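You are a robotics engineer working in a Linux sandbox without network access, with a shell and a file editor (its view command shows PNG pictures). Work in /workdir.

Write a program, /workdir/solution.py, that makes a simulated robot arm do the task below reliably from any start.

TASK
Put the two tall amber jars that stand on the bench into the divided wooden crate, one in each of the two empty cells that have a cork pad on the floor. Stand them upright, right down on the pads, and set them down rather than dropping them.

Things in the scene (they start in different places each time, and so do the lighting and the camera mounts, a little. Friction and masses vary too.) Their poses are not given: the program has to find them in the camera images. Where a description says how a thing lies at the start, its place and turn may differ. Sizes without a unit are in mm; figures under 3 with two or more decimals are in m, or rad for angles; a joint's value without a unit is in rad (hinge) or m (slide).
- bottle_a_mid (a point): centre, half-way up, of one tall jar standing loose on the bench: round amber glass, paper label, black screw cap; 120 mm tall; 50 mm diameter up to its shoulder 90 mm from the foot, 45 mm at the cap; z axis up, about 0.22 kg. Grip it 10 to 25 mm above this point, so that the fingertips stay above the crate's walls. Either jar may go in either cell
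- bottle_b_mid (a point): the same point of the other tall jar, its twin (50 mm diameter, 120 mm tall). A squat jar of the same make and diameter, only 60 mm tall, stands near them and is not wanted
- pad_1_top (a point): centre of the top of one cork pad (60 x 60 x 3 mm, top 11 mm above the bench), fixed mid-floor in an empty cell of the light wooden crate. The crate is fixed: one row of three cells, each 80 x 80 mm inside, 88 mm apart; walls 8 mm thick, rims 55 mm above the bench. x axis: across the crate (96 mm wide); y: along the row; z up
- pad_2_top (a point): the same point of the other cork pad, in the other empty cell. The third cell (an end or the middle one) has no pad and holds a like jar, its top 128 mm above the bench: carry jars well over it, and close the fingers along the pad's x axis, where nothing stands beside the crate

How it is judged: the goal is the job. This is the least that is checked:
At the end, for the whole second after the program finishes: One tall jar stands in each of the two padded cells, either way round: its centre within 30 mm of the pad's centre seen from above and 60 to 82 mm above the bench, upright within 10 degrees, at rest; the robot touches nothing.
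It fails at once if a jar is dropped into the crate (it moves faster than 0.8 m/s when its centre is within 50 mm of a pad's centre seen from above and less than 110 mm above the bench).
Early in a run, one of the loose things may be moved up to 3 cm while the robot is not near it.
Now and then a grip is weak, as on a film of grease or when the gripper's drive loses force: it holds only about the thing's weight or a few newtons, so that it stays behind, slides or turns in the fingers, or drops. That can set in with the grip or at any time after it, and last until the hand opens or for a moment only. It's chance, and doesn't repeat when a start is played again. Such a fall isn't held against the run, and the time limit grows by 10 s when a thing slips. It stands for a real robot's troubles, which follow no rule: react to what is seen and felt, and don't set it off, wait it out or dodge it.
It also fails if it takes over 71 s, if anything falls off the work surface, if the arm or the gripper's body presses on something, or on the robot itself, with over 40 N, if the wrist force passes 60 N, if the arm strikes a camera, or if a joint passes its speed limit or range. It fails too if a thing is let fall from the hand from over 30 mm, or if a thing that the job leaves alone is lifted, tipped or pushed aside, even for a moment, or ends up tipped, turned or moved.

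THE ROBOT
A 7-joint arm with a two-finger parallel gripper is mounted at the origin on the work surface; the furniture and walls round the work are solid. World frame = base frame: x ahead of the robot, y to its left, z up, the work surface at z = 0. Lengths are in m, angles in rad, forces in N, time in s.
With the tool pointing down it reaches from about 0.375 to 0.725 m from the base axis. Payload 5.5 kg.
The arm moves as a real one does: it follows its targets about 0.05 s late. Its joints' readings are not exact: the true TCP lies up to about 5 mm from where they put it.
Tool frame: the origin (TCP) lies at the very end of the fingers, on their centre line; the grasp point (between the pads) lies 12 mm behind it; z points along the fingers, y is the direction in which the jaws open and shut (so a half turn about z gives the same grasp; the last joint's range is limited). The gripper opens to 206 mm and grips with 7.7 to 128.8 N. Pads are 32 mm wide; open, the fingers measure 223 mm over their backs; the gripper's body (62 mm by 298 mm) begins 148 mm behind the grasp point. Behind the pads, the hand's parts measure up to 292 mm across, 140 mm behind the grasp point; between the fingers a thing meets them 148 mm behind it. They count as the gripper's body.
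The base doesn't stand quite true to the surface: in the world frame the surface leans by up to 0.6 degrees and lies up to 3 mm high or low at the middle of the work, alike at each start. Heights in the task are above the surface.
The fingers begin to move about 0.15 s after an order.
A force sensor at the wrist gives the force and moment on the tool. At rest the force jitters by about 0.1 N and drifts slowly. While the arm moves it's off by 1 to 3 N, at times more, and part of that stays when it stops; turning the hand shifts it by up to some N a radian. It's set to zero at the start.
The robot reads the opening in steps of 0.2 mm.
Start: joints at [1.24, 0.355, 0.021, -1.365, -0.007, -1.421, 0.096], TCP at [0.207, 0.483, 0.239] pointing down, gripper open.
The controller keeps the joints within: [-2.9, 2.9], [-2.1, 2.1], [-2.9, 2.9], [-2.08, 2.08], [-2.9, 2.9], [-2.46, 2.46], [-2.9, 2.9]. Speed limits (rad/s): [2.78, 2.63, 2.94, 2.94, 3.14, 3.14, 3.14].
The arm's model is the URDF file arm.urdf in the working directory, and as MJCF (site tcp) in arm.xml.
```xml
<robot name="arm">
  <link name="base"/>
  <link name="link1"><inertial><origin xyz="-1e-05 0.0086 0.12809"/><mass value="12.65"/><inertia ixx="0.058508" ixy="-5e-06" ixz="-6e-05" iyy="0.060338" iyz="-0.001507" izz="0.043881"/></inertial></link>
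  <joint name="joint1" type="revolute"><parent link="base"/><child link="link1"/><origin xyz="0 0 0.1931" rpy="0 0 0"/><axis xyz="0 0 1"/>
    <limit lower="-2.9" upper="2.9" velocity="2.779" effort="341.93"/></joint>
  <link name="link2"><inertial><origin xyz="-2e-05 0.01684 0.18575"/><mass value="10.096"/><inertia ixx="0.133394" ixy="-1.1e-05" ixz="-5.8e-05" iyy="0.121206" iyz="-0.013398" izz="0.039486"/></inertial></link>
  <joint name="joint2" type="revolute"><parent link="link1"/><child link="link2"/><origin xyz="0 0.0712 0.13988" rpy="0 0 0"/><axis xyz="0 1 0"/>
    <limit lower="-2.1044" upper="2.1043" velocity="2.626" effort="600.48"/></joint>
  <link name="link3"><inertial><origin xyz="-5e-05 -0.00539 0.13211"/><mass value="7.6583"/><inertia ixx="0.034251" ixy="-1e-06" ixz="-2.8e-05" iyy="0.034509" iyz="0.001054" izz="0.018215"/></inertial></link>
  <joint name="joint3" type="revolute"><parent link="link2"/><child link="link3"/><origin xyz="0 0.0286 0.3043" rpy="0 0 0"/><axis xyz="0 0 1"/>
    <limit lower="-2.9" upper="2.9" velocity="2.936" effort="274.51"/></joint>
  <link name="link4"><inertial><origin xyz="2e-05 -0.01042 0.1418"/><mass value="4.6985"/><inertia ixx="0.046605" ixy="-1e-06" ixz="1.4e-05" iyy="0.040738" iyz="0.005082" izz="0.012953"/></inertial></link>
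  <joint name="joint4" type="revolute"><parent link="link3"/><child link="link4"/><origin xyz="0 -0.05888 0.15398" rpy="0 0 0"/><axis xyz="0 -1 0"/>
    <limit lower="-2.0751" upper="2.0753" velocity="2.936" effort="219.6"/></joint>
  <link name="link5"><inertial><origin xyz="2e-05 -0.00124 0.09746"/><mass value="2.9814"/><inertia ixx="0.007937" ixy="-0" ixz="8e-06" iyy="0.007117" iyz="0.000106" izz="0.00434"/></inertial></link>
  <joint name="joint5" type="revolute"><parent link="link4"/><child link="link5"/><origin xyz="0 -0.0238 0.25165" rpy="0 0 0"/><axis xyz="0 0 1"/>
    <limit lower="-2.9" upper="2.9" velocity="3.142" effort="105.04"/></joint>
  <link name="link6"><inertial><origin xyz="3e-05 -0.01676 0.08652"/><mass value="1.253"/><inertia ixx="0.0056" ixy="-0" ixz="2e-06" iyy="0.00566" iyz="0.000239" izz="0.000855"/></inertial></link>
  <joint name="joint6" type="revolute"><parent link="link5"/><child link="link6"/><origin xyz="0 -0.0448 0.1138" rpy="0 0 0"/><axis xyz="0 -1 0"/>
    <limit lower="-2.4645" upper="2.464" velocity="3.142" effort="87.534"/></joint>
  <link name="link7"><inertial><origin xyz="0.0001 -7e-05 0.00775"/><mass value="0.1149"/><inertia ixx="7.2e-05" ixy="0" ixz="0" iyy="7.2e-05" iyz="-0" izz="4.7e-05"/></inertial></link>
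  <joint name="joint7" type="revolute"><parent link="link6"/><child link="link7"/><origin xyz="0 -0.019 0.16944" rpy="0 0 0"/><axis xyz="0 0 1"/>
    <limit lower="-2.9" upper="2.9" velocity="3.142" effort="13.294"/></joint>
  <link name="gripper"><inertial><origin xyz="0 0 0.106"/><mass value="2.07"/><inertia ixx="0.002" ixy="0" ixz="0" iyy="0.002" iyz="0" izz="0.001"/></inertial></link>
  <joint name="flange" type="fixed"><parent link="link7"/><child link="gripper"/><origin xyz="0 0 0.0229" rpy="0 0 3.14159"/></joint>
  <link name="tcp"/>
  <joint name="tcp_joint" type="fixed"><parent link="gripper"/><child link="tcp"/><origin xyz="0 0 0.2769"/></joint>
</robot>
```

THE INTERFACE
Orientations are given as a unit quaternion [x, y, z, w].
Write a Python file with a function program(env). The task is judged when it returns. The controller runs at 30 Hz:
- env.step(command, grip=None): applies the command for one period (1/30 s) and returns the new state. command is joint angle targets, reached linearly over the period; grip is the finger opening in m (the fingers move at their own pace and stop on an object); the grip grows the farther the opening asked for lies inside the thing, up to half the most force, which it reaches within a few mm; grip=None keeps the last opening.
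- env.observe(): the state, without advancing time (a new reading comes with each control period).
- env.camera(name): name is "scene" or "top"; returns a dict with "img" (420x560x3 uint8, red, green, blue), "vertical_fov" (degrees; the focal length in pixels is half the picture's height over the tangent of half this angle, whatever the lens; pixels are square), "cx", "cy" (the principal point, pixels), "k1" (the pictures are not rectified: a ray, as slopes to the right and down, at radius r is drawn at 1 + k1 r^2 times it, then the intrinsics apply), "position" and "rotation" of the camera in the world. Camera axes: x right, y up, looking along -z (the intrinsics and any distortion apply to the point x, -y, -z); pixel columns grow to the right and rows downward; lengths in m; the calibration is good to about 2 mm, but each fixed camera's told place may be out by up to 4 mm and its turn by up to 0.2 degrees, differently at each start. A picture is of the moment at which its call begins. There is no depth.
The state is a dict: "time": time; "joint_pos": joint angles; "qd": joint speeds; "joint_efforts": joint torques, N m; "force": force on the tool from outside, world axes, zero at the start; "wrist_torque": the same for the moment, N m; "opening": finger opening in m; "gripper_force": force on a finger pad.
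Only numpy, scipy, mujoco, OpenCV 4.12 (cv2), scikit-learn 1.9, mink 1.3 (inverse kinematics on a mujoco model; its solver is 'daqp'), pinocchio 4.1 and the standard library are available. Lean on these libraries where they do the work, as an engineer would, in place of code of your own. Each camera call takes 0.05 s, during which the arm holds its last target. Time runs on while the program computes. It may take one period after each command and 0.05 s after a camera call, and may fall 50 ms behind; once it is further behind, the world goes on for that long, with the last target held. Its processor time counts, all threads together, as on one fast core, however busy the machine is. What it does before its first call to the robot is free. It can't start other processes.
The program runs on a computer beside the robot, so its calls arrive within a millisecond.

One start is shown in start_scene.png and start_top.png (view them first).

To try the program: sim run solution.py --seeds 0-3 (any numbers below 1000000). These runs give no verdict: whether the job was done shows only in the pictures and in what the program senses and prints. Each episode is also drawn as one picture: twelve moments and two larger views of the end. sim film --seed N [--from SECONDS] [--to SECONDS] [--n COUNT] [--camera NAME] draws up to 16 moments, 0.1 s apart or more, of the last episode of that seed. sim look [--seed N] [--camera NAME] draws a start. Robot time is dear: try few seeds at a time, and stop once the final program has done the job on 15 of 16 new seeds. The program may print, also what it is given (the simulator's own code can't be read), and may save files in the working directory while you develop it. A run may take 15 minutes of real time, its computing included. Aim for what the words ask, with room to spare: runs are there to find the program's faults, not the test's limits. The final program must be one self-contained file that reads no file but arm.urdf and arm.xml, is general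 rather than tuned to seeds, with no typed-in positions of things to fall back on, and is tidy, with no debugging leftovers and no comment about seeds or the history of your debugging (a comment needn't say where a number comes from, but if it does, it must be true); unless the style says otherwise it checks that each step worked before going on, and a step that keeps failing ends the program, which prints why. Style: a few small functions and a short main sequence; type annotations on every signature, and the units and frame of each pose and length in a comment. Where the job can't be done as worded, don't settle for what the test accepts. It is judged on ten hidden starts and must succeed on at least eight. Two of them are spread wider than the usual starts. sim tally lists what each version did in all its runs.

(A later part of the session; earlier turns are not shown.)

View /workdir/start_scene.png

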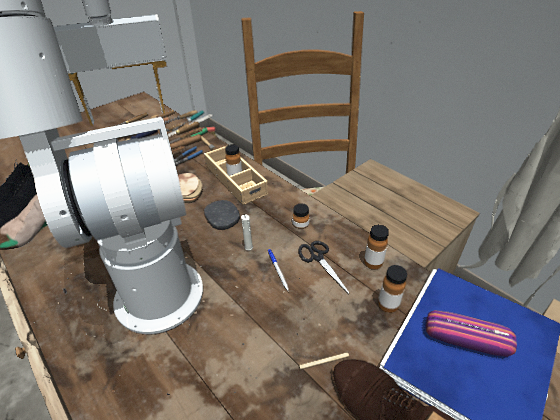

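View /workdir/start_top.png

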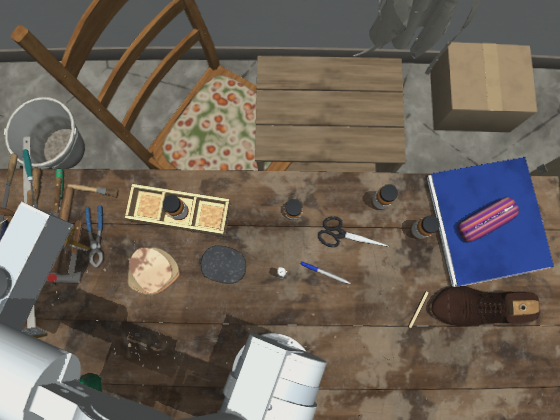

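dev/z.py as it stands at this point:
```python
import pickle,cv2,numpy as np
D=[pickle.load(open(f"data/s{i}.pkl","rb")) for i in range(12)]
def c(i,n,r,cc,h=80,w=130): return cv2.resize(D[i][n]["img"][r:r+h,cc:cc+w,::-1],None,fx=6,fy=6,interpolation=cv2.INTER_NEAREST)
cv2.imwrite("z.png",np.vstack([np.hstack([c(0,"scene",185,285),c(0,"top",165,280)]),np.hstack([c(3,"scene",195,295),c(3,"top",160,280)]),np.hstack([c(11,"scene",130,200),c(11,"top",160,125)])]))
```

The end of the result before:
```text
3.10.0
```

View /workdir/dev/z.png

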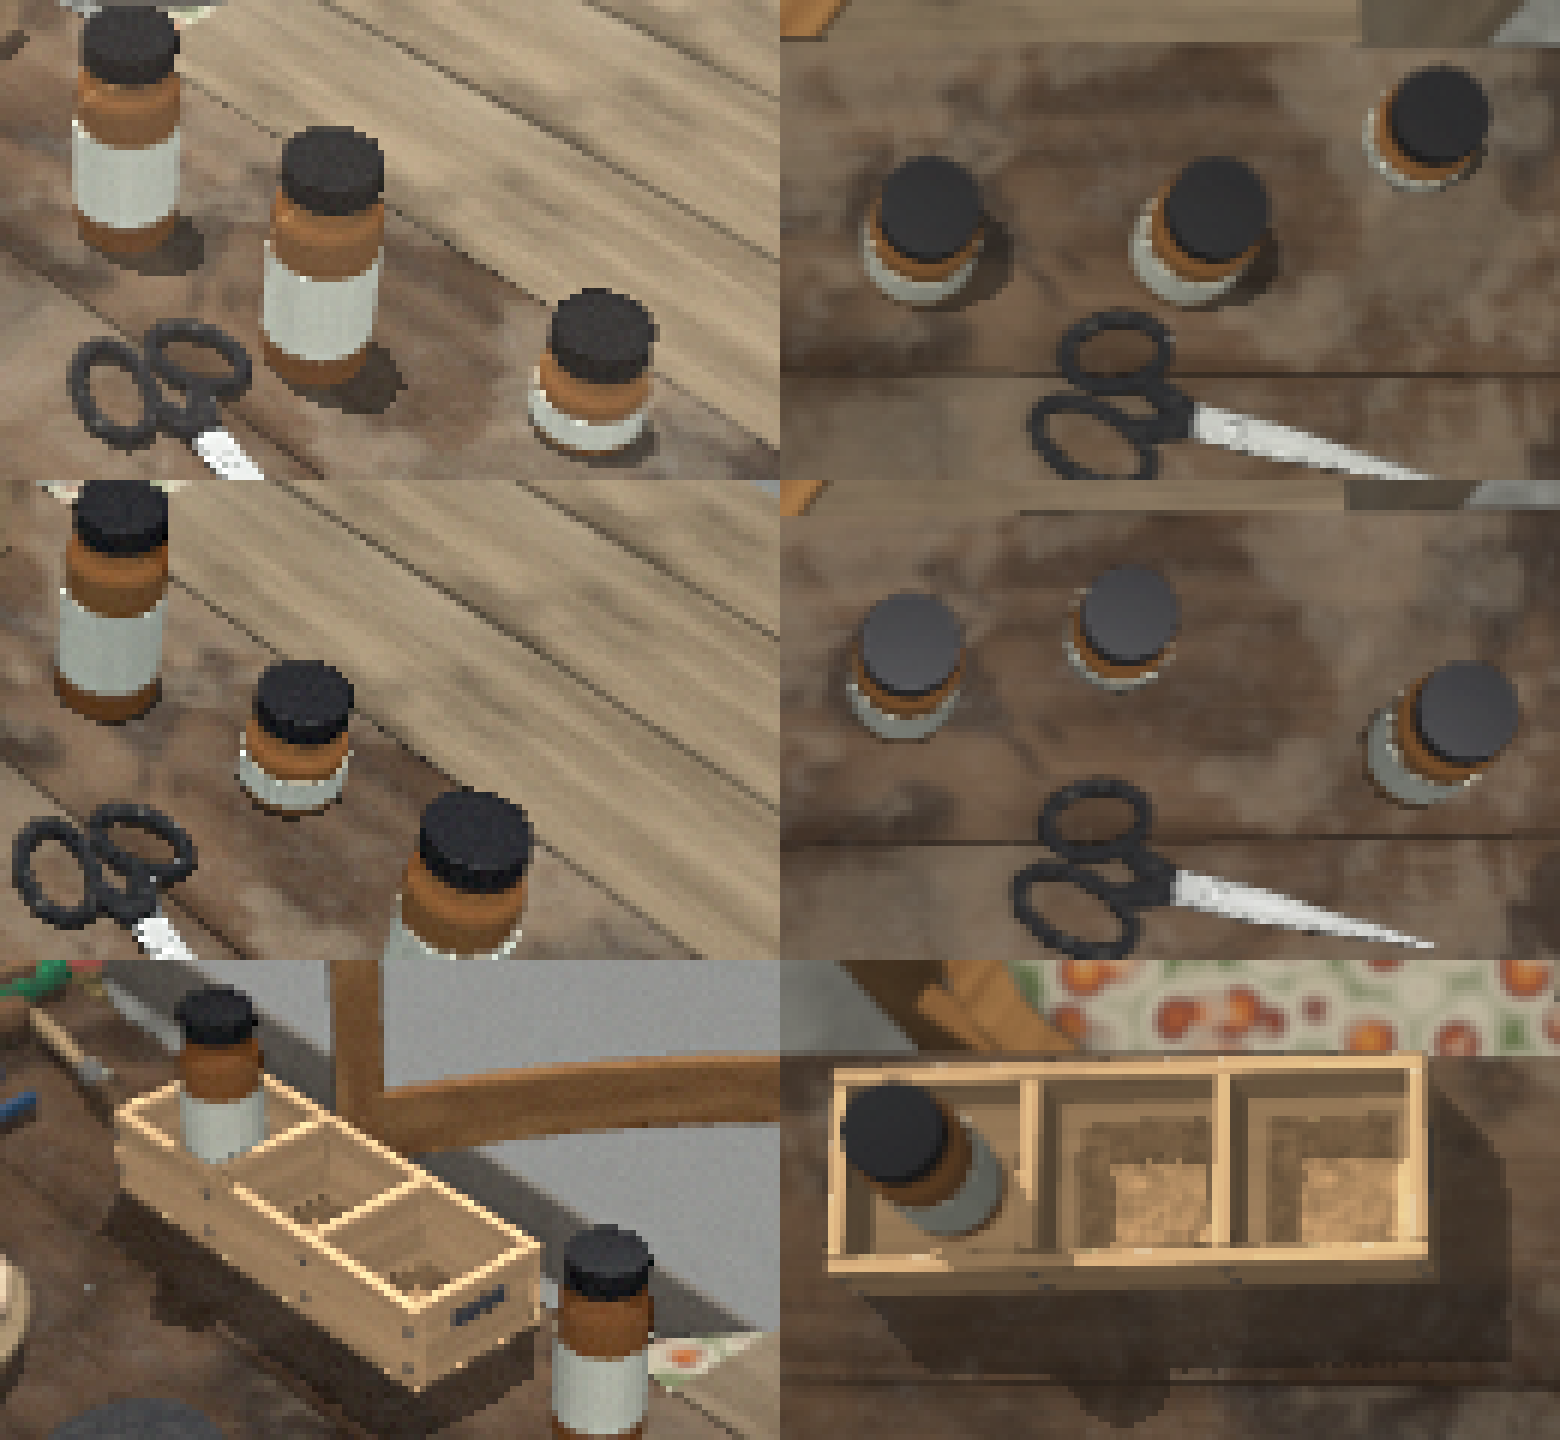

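```bash
cd /workdir/dev; cat > p0.py <<'E'
import pickle,cv2,numpy as np
from scipy.spatial.transform import Rotation as Ro
D=[pickle.load(open(f"data/s{i}.pkl","rb")) for i in range(12)]
def proj(c,P):
    q=(P-c["position"])@Ro.from_quat(c["rotation"]).as_matrix()
    s=np.stack([q[...,0],-q[...,1]],-1)/-q[...,2:]
    f=210/np.tan(np.radians(c["vertical_fov"]/2))
    return s*(1+c["k1"]*(s**2).sum(-1,keepdims=True))*f+[c["cx"],c["cy"]]
def samp(c,P):
    uv=proj(c,P).astype(np.float32); return cv2.remap(c["img"],uv[...,0],uv[...,1],cv2.INTER_LINEAR)
xs=np.arange(.75,.15,-.001);ys=np.arange(.5,-.5,-.001)
def rect(c,z):
    X,Y=np.meshgrid(xs,ys,indexing="ij");return samp(c,np.stack([X,Y,0*X+z],-1))
if __name__=="__main__":
    im=rect(D[0]["top"],0.0).copy()
    for x in np.arange(.2,.75,.1): cv2.line(im,(0,int((.75-x)*1000)),(1000,int((.75-x)*1000)),(0,255,255),1);cv2.putText(im,f"{x:.1f}",(0,int((.75-x)*1000)),0,.5,(255,255,255))
    for y in np.arange(-.4,.5,.1): cv2.line(im,(int((.5-y)*1000),0),(int((.5-y)*1000),600),(0,255,255),1);cv2.putText(im,f"{y:.1f}",(int((.5-y)*1000),15),0,.5,(255,255,255))
    g=cv2.resize(D[0]["scene"]["img"][0:150,20:220],None,fx=5,fy=5)
    cv2.imwrite("z.png",np.vstack([im[:600,:1000],g])[...,::-1])
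    from scipy.optimize import least_squares
    for name,uv_t,uv_s in [("a",(280+(1215-780)/6-.5,165+207/6-.5),(285+333/6-.5,185+158/6-.5)),("squat",(280+(1440-780)/6-.5,165+115/6-.5),(285+603/6-.5,185+325/6-.5))]:
        r=least_squares(lambda p:np.r_[proj(D[0]["top"],p)-uv_t,proj(D[0]["scene"],p)-uv_s],[.5,-.2,.1]);print(r.x,r.fun)
        p=r.x; d=D[0]["scene"]["position"]-p; d[2]=0; d/=np.linalg.norm(d)
        H=.12 if name=="a" else .06
        zs=np.arange(-.006,H+.004,.003)
        P=p+d*.025+np.outer(zs-H,[0,0,1])
        for z,c in zip(zs,samp(D[0]["scene"],P[None])[0]): print(round(z*1000),c,end="; ")
        print()
E
python3 p0.py
```

View /workdir/dev/z.png

```text
[ 0.45805564 -0.19012279  0.11684261] [-0.13209595  0.16044304  0.2043676  -0.04928824]
-6 [83 74 64]; -3 [80 71 59]; 0 [81 68 54]; 3 [89 67 49]; 6 [106  68  44]; 9 [106  70  45]; 12 [103  68  45]; 15 [101  67  46]; 18 [108  81  60]; 21 [175 175 161]; 24 [185 189 177]; 27 [183 186 173]; 30 [183 186 172]; 33 [182 185 171]; 36 [181 185 170]; 39 [179 183 169]; 42 [178 182 169]; 45 [180 184 172]; 48 [179 183 169]; 51 [179 182 169]; 54 [180 182 170]; 57 [180 182 170]; 60 [179 182 170]; 63 [180 185 171]; 66 [181 185 173]; 69 [152 141 121]; 72 [123  94  67]; 75 [115  82  54]; 78 [119  87  59]; 81 [118  89  61]; 84 [117  87  59]; 87 [120  89  60]; 90 [130  95  64]; 93 [142 102  66]; 96 [151 108  72]; 99 [141  99  65]; 102 [132  94  63]; 105 [130  94  61]; 108 [89 70 50]; 111 [45 43 40]; 114 [50 45 42]; 117 [48 44 42]; 120 [49 45 42]; 123 [62 59 58]; 
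[ 0.51333167 -0.3028501   0.05631903] [-0.11041616  0.11938901  0.15024103 -0.0384726 ]
-6 [140 122 103]; -3 [116 102  86]; 0 [84 73 60]; 3 [89 65 46]; 6 [140 128 111]; 9 [174 174 160]; 12 [182 187 174]; 15 [179 182 171]; 18 [181 184 174]; 21 [198 199 185]; 24 [183 174 154]; 27 [117  90  64]; 30 [127  90  58]; 33 [141  99  65]; 36 [149 104  68]; 39 [145 101  64]; 42 [135  96  61]; 45 [131  94  62]; 48 [89 68 51]; 51 [54 46 42]; 54 [46 43 42]; 57 [50 44 41]; 60 [51 46 43]; 63 [56 51 51];
```

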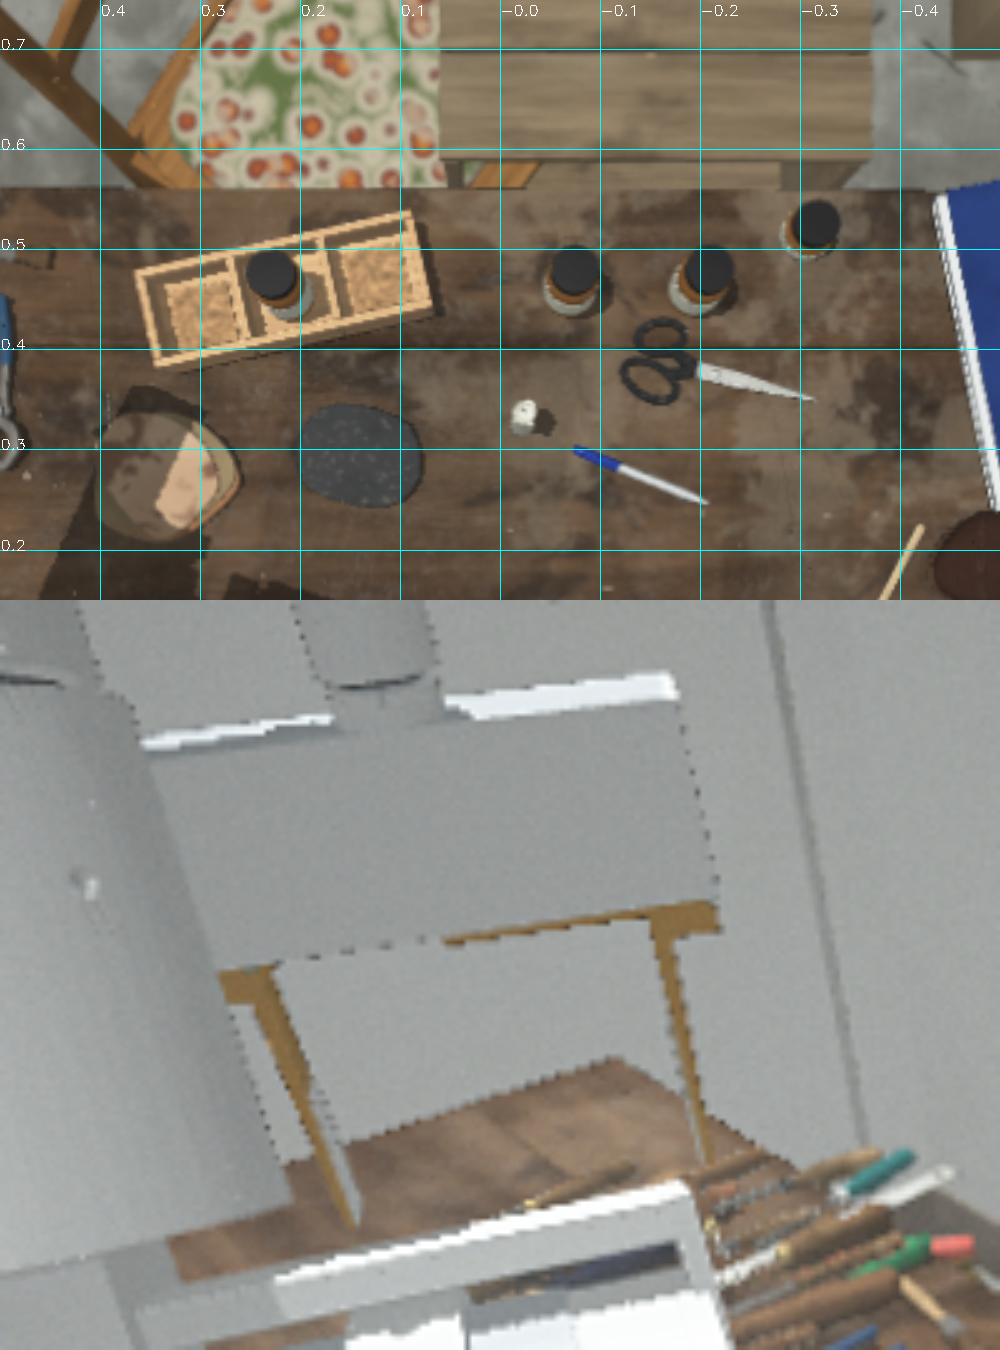

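```bash
cd /workdir/dev; cat > p1.py <<'E'
from p0 import *
def ramp(x,a,b): return np.clip((x-a)/(b-a),0,1)
def classes(img):
    f=img.astype(np.float32); r,g,b=f[...,0],f[...,1],f[...,2]
    v=f.mean(2); warm=(r-b)/(v+10)
    cap=ramp(warm,.26,.12)*ramp(v,110,85)*ramp(warm,-.5,-.3)
    label=ramp(warm,.26,.14)*ramp(v,65,95)*ramp(warm,-.3,-.15)
    amber=ramp(warm,.5,.7)*ramp((r-g)/(v+10),.22,.33)
    return np.dstack([cap,label,amber])
if __name__=="__main__":
  def m(n,sl,z,c):
    t=[cv2.resize(255*classes(d[n]["img"])[sl],None,fx=z,fy=z,interpolation=cv2.INTER_CUBIC) for d in D]
    cv2.imwrite(f"m_{n}.png",np.vstack([np.hstack(t[i:i+c]) for i in range(0,12,c)]))
  m("top",np.s_[160:290,90:470],2,2)
  m("scene",np.s_[120:340,170:450],1.8,3)
  from scipy.optimize import least_squares
  for t,s in [((22,35),(247,15))]:
    r=least_squares(lambda p:np.r_[proj(D[0]["top"],p)-t,proj(D[0]["scene"],p)-s],[.5,.2,.1]);print(r.x,r.fun)
  cv2.imwrite("z.png",np.hstack([D[0]["top"]["img"],D[0]["scene"]["img"]])[...,::-1])
E
python3 p1.py
```

View /workdir/dev/m_top.png

View /workdir/dev/m_scene.png

```text
[0.75536351 0.54824111 0.42719981] [ 0.72471284 -1.04160064 -2.11669759  0.46027295]
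[ WARN:0@0.687] global loadsave.cpp:1063 imwrite_ Unsupported depth image for selected encoder is fallbacked to CV_8U.
```

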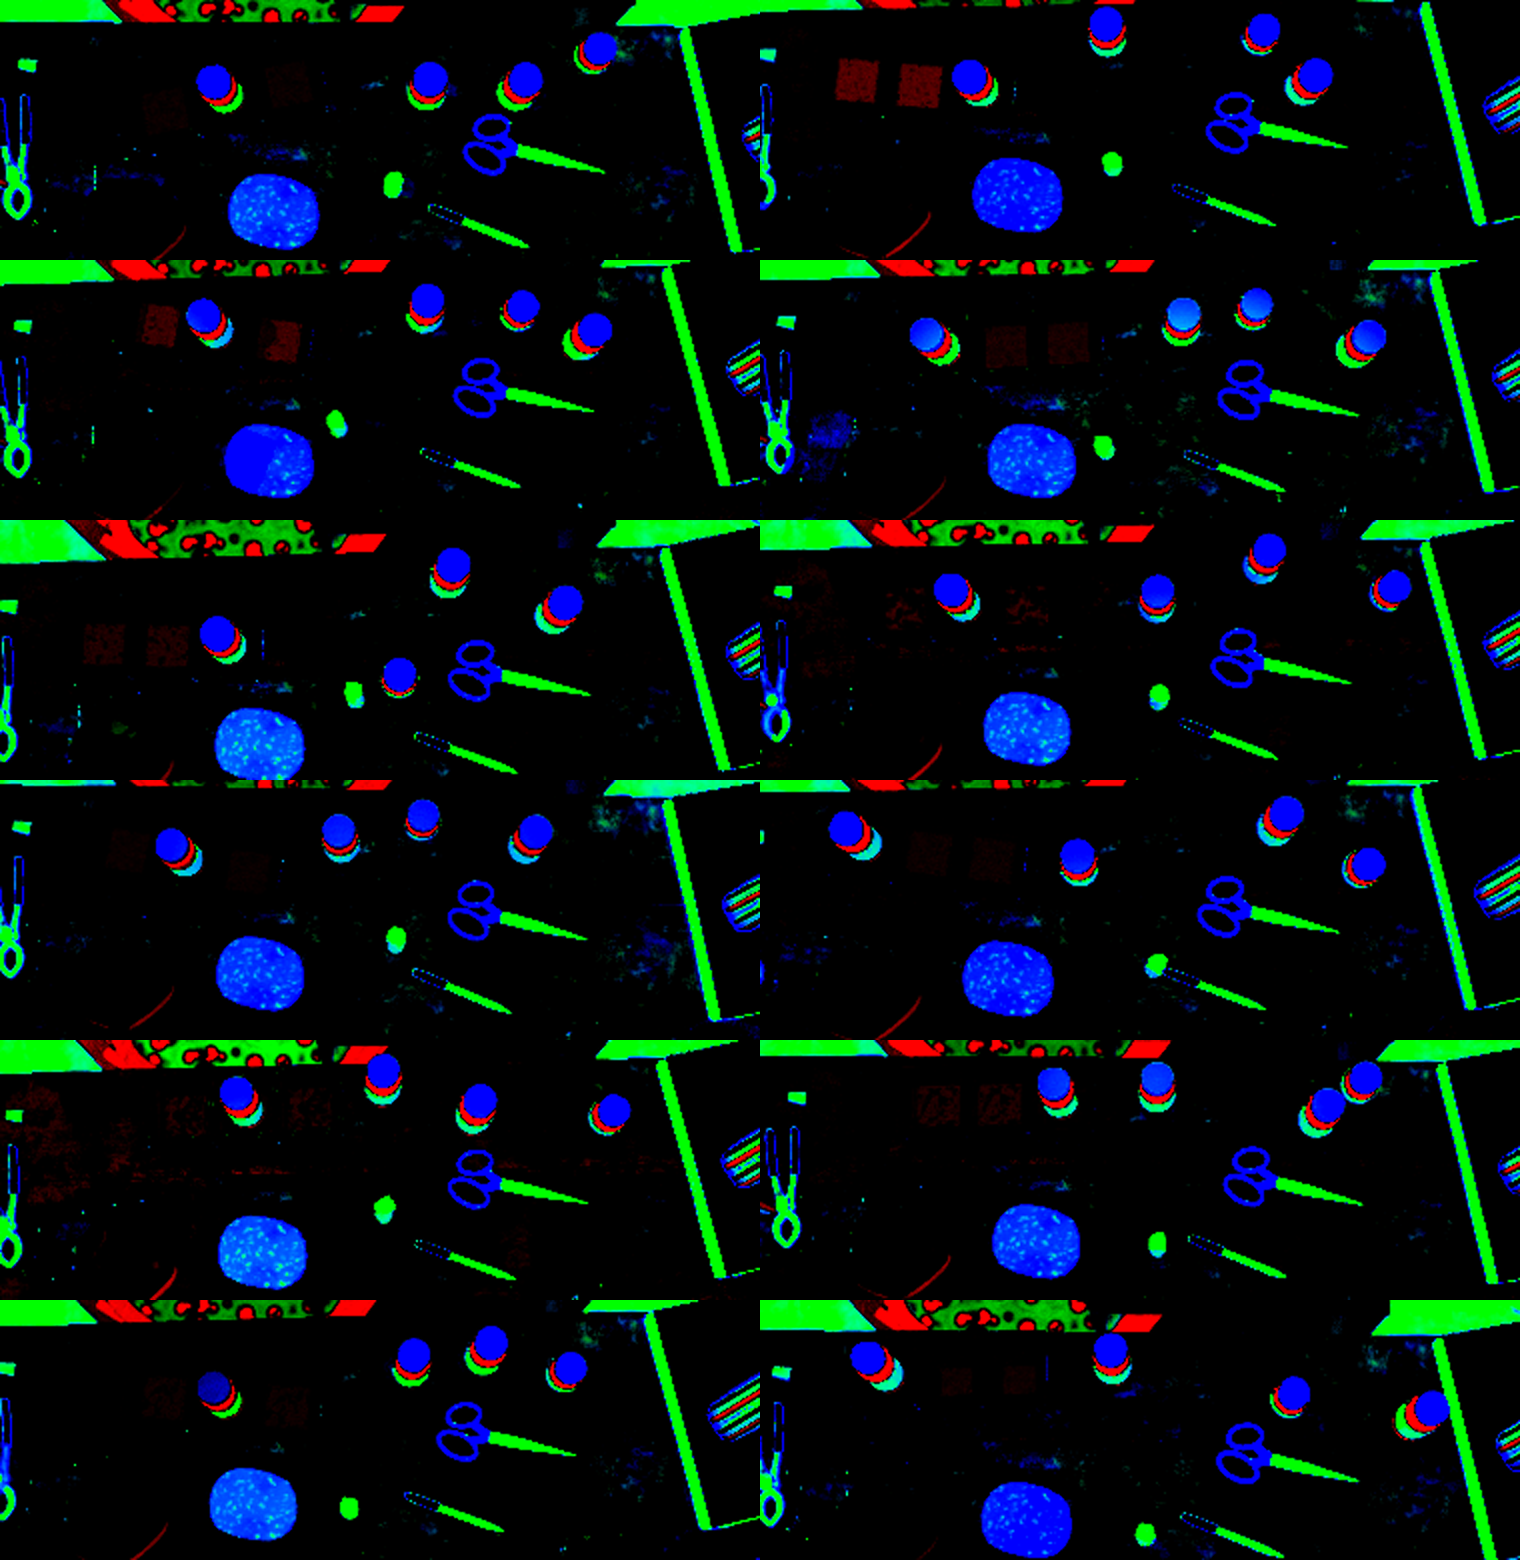

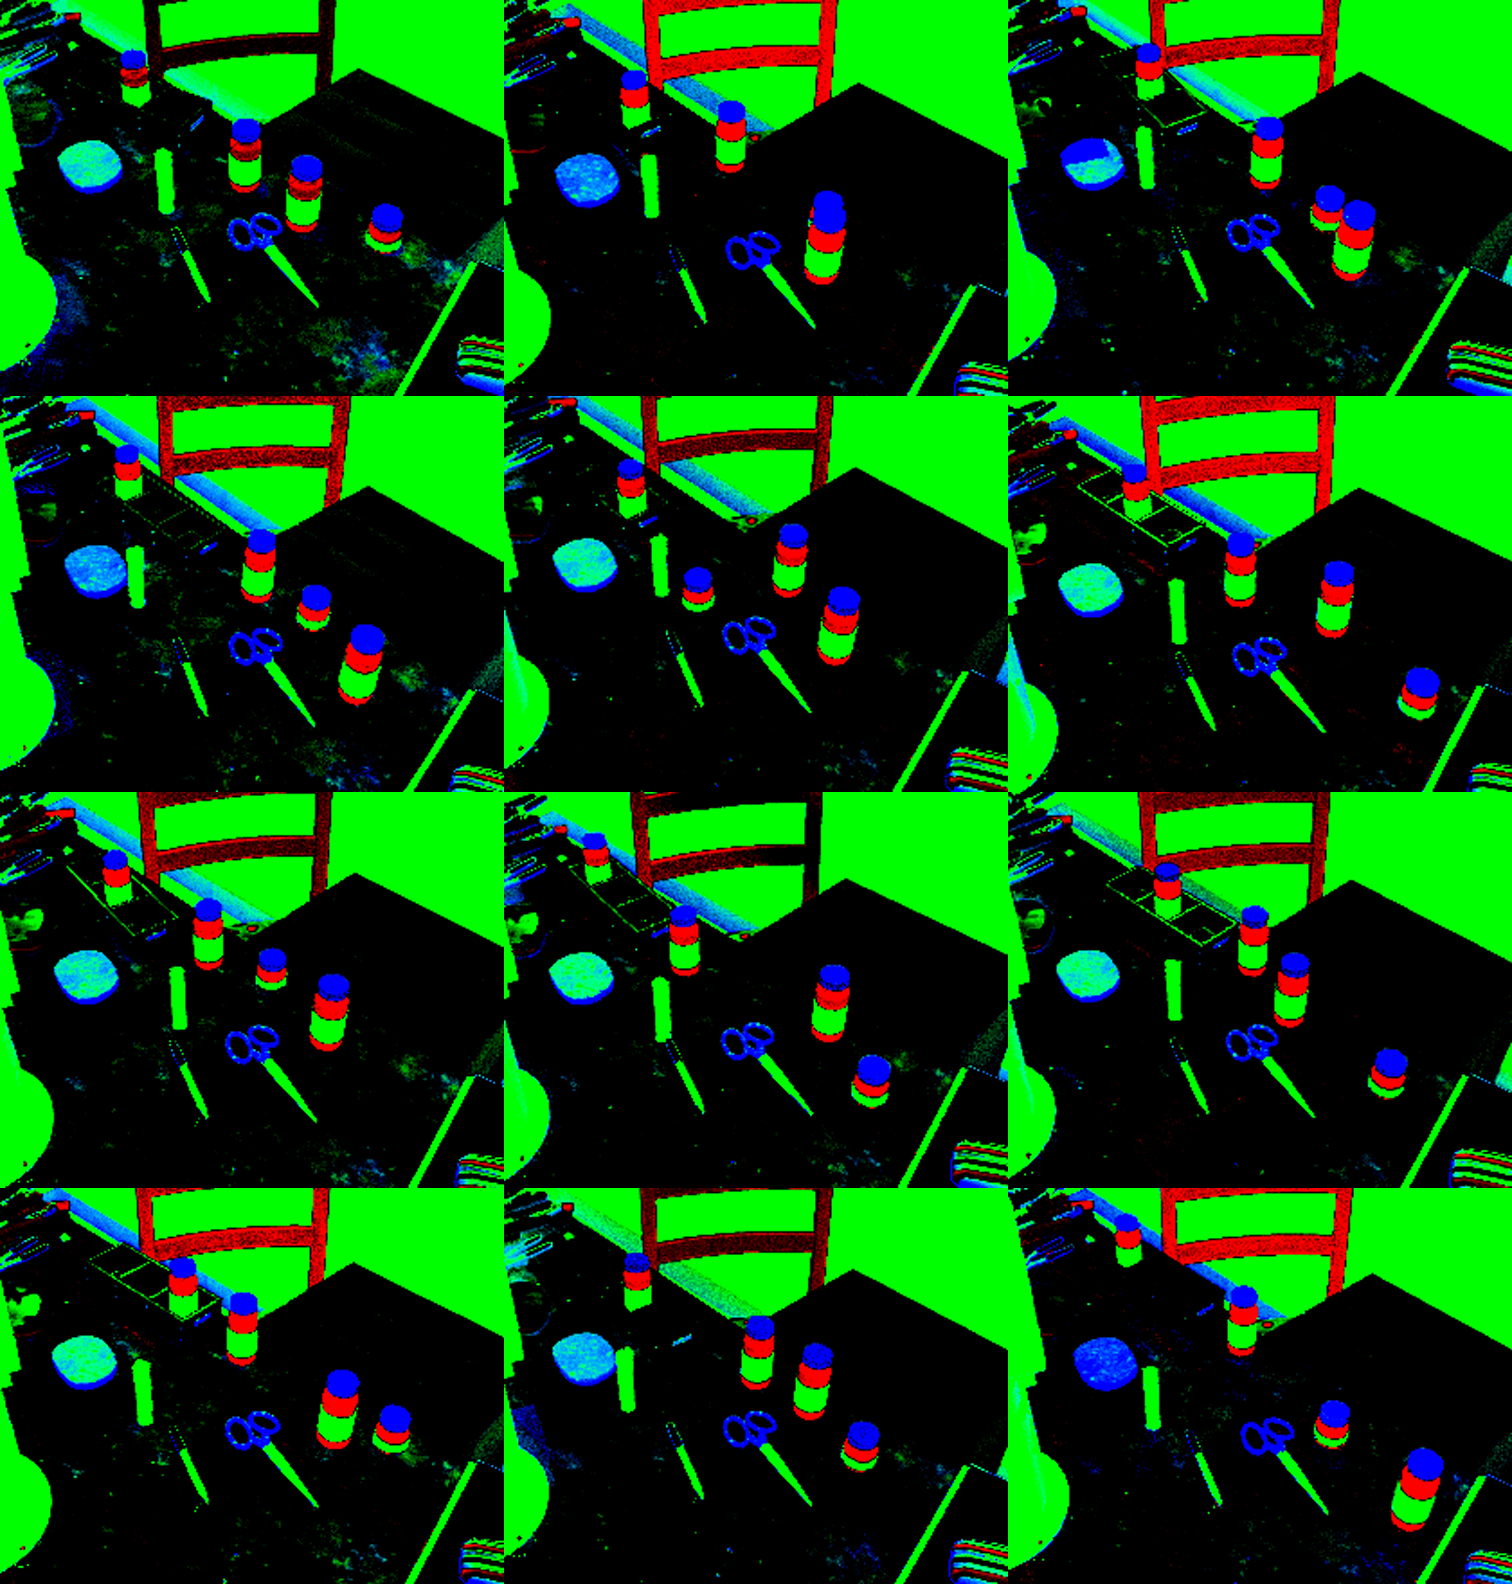

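```bash
cd /workdir/dev; cat > vision.py <<'E'
"""Stand the two tall amber jars on the cork pads of the divided crate.

Lengths are in m, angles in rad, forces in N, times in s. Positions and rotations are in the
world frame (x ahead, y left, z up, bench at z = 0) unless a comment says otherwise.
"""
from dataclasses import dataclass, replace
from typing import Any, Callable

import cv2
import mink
import mujoco
import numpy as np
from scipy.spatial.transform import Rotation, Slerp

Array = np.ndarray
UP = np.array([0.0, 0.0, 1.0])

# A shape is a stack of round bands: (from, to, radius, colour), in m along its axis from its foot.
DARK, PALE, AMBER, LIGHT = range(4)  # channels of View.maps
Shape = tuple[tuple[float, float, float, int], ...]
TALL: Shape = ((0.0, 0.016, 0.025, AMBER), (0.016, 0.066, 0.025, PALE),
               (0.066, 0.100, 0.024, AMBER), (0.104, 0.120, 0.0225, DARK))
SQUAT: Shape = ((0.005, 0.023, 0.025, PALE), (0.023, 0.040, 0.024, AMBER),
                (0.044, 0.060, 0.0225, DARK))
CANDLE: Shape = ((0.0, 0.095, 0.011, PALE),)
JAR_RADIUS, JAR_HEIGHT = 0.025, 0.120  # m
CELL_PITCH, CELL_SIZE = 0.088, 0.080  # m, wall centre to wall centre; inside
RIM_Z, PAD_Z = 0.055, 0.011  # m above the bench
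REACH = (0.25, 0.75)  # m from the base axis: the ring that is searched


class Failure(Exception):
    """The job cannot go on; the message says why."""


@dataclass(eq=False)
class Thing:
    shape: Shape
    foot: Array  # m, world: centre of its underside
    axis: Array  # world: unit vector from foot to top


@dataclass
class Crate:
    cells: Array  # m, world: 3 x 3, the centre of each cell at the height of a pad's top
    yaw: float  # rad about world z: the direction across the crate


# ---------------------------------------------------------------- seeing

def ramp(value: Array, zero: float, one: float) -> Array:
    return np.clip((value - zero) / (one - zero), 0, 1)


def colour_maps(image: Array) -> Array:
    """Per pixel: how dark grey, pale grey and amber it is (0 to 1), and its log brightness."""
    rgb = image.astype(np.float32)
    few = rgb[::4, ::4].reshape(-1, 3)
    grey = few[(np.ptp(few, axis=1) < 0.2 * few.mean(1)) & (few.mean(1) > 70)].mean(0)
    red, green, blue = cv2.split(rgb * (grey.mean() / grey))
    value = (red + green + blue) / 3 + 10
    warmth = (red - blue) / value
    neutral = ramp(warmth, 0.26, 0.13) * ramp(warmth, -0.45, -0.25)
    amber = ramp(warmth, 0.45, 0.65) * ramp((red - green) / value, 0.21, 0.31)
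    return cv2.merge([neutral * ramp(value, 130, 100), neutral * ramp(value, 70, 100), amber,
                      np.log(value)])


class View:
    """One picture, which can be read at world points."""

    def __init__(self, shot: dict[str, Any]) -> None:
        self.maps = colour_maps(shot["img"])
        self.eye = np.asarray(shot["position"])  # m, world
        self.axes = Rotation.from_quat(shot["rotation"]).as_matrix() * [1, -1, -1]  # right, down, ahead
        self.focal = len(self.maps) / 2 / np.tan(np.radians(shot["vertical_fov"]) / 2)  # pixels
        self.cx, self.cy, self.k1 = shot["cx"], shot["cy"], shot["k1"]

    def read(self, places: Array, offsets: Array) -> Array:
        """The maps at every place (N x 3, m, world) plus every offset (M x 3, m): N x M x 4."""
        base = ((places - self.eye) @ self.axes).astype(np.float32)
        step = (offsets @ self.axes).astype(np.float32)
        right, down, ahead = (base[:, None, i] + step[:, i] for i in range(3))
        right, down = right / ahead, down / ahead
        scale = self.focal * (1 + self.k1 * np.minimum(right**2 + down**2, 1))
        return cv2.remap(self.maps, np.float32(right * scale + self.cx),
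                         np.float32(down * scale + self.cy), cv2.INTER_LINEAR)


def grid(span: float, step: float) -> Array:
    """Horizontal offsets (N x 3, m) out to +-span."""
    ticks = np.arange(-span, span + step / 2, step)
    return np.stack(np.meshgrid(ticks, ticks, [0.0]), -1).reshape(-1, 3)


def bench_places(step: float) -> Array:
    """Points (N x 3, m, world) on the bench ahead of the robot and about within its reach."""
    places = grid(REACH[1], step)
    radius = np.linalg.norm(places, axis=1)
    return places[(radius > REACH[0]) & (radius < REACH[1]) & (places[:, 0] > 0.15)]


def match(view: View, thing: Thing, shifts: Array) -> Array:
    """How well (1 at best) the thing's colours show, and end at its outline, at each shift (m)."""
    sight = view.eye - thing.foot
    side = np.cross(thing.axis, sight)
    side /= np.linalg.norm(side)
    front = np.cross(side, thing.axis)
    angles = np.radians([-90, -60, -30, 0, 30, 60, 90])[:, None]
    near = np.cos(angles) * front + np.sin(angles) * side
    score = np.zeros(len(shifts))
    for low, high, radius, colour in thing.shape:
        levels = np.linspace(low + 0.004, high - 0.004, 3)[:, None, None] * thing.axis
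        inside = (levels + near[1:-1] * radius).reshape(-1, 3)
        outside = (levels + near[[0, -1]] * (radius + 0.004)).reshape(-1, 3)
        if high == thing.shape[-1][1] and sight @ thing.axis > 0.2:  # its top face is in sight
            inside = np.vstack([inside[:5], high * thing.axis - near * (radius - 0.003)])
            outside = np.vstack([low * thing.axis + near * (radius + 0.004),
                                 high * thing.axis - near * (radius + 0.003)])
        seen = view.read(thing.foot + shifts, np.vstack([inside, outside]))[..., colour]
        score += seen[:, :len(inside)].mean(1) - 0.6 * seen[:, len(inside):].mean(1)
    return score / len(thing.shape)


def best_fit(view: View, thing: Thing, shifts: Array) -> tuple[Thing, float]:
    """The thing moved to the middle of the shifts (m, world) that match best, and its score."""
    score = match(view, thing, shifts)
    weight = np.maximum(score - score.max() + 0.04, 0)
    return replace(thing, foot=thing.foot + weight @ shifts / weight.sum()), float(score.max())


def candidates(views: list[View], shape: Shape, axis: Array, feet: Array) -> list[tuple[float, Thing]]:
    """Scores, over both views, of those feet (N x 3, m, world) that show the top band's colour."""
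    low, high, _, colour = shape[-1]
    feet = feet[views[0].read(feet, axis[None] * (low + high) / 2)[:, 0, colour] > 0.6]
    found = []
    for tile in np.unique(np.floor(feet[:, :2] / 0.1), axis=0):
        group = feet[(np.floor(feet[:, :2] / 0.1) == tile).all(1)]
        middle = Thing(shape, group.mean(0), axis)
        score = np.mean([match(view, middle, group - middle.foot) for view in views], axis=0)
        found += [(s, Thing(shape, foot, axis)) for s, foot in zip(score, group) if s > 0.3]
    return found


def centre(thing: Thing) -> Array:
    """Half-way up the thing's axis (m, world)."""
    return thing.foot + thing.axis * thing.shape[-1][1] / 2


def heading(yaw: float) -> Array:
    return np.array([np.cos(yaw), np.sin(yaw), 0.0])


def rim_match(view: View, middles: Array, yaw: float) -> Array:
    """How much brighter than their sides the rims show, for each crate middle (m, world)."""
    across, along = heading(yaw), heading(yaw + np.pi / 2)
    rims = [(across * x * CELL_PITCH + along * y * CELL_PITCH, across)
            for x in (-0.5, 0.5) for y in np.linspace(-1.33, 1.33, 9)]
    rims += [(across * x * CELL_PITCH + along * y * CELL_PITCH, along)
             for x in (-0.3, 0.0, 0.3) for y in (-1.5, -0.5, 0.5, 1.5)]
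    offsets = np.array([point + normal * d for d in (0, -0.008, 0.008) for point, normal in rims])
    on, left, right = np.split(view.read(middles, offsets)[..., LIGHT], 3, axis=1)
    return (np.clip(on - left, -0.4, 0.4) + np.clip(on - right, -0.4, 0.4)).mean(1) / 0.8


def rim_fit(view: View, middles: Array, yaws: Array) -> tuple[Array, float, float]:
    """The best of the crate middles (m, world) and yaws (rad), and its score."""
    score = np.array([rim_match(view, middles, yaw) for yaw in yaws])
    i, j = np.unravel_index(score.argmax(), score.shape)
    return middles[j], float(yaws[i]), float(score.max())


def find_crate(top: View) -> Crate:
    places = bench_places(0.006) + RIM_Z * UP
    seen = top.read(places, grid(0.03, 0.02))
    wood = (seen[..., LIGHT] > np.median(top.maps[..., LIGHT]) + 0.15) & (seen[..., :2].sum(2) < 0.5)
    places = places[wood.mean(1) > 0.15]
    middle, yaw, _ = rim_fit(top, places, np.radians(np.arange(-90, 90, 4)))
    middle, yaw, score = rim_fit(top, middle + grid(0.006, 0.001), yaw + np.radians(np.arange(-4, 4.1, 0.5)))
    print("crate", len(places), middle.round(4), round(yaw, 3), round(score, 2))
    if score < 0.25:
        raise Failure("the crate is not in sight")
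    cells = middle + np.outer([-1, 0, 1], heading(yaw + np.pi / 2)) * CELL_PITCH
    return Crate(cells + (PAD_Z - RIM_Z) * UP, yaw)


def cell_of(crate: Crate, points: Array) -> Array:
    """For each point (N x 3, m, world): the number of the cell it is over, or -1."""
    local = Rotation.from_euler("z", -crate.yaw).apply(points - crate.cells[1])
    number = np.round(local[:, 1] / CELL_PITCH).astype(int) + 1
    return np.where((abs(local[:, 0]) < CELL_PITCH / 2) & (abs(number - 1) <= 1), number, -1)


def find_things(views: list[View], crate: Crate) -> list[Thing]:
    feet = bench_places(0.005)
    feet[cell_of(crate, feet) >= 0, 2] = PAD_Z
    found = [c for shape in (TALL, SQUAT, CANDLE) for c in candidates(views, shape, UP, feet)]
    things: list[Thing] = []
    for s, thing in sorted(found, key=lambda c: (c[1].shape == CANDLE, -c[0])):
        if all(np.linalg.norm((centre(thing) - centre(other))[:2]) > 0.04 for other in things):
            things.append(thing)
            thing.s = s
            thing.alt = max([x for x, t in found if t.shape != thing.shape and np.linalg.norm((t.foot-thing.foot)[:2])<.04], default=0)
    return things
E
cat > t1.py <<'E'
import pickle,time,glob
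from vision import *
cv2.setNumThreads(1)
N={TALL:"tall",SQUAT:"squat",CANDLE:"candle"}
for i in range(12):
    d=pickle.load(open(f"data/s{i}.pkl","rb"));t0=time.process_time()
    V=[View(d["top"]),View(d["scene"])];t1=time.process_time()
    c=find_crate(V[0]);t2=time.process_time()
    T=find_things(V,c);t3=time.process_time()
    m=c.cells[1]+(RIM_Z-PAD_Z)*UP
    m2,y2,s2=rim_fit(V[1],m+grid(.015,.001),[c.yaw])
    print(i,"times",np.round([t1-t0,t2-t1,t3-t2],2),"scene crate",((m2-m)*1e3).round(1),round(s2,2))
    for t in T:
        a,sa=best_fit(V[0],t,grid(.008,.001));b,sb=best_fit(V[1],t,grid(.016,.002))
        print("   ",N[t.shape],a.foot.round(4),f"{t.s:.2f} alt {t.alt:.2f} top {sa:.2f} scene {sb:.2f}",((b.foot-a.foot)*1e3).round(1)[:2], ((a.foot-c.cells[cell_of(c,a.foot[None])[0]])*1e3).round(1) if t.foot[2]>0 else "")
E
OMP_NUM_THREADS=1 python3 t1.py
```

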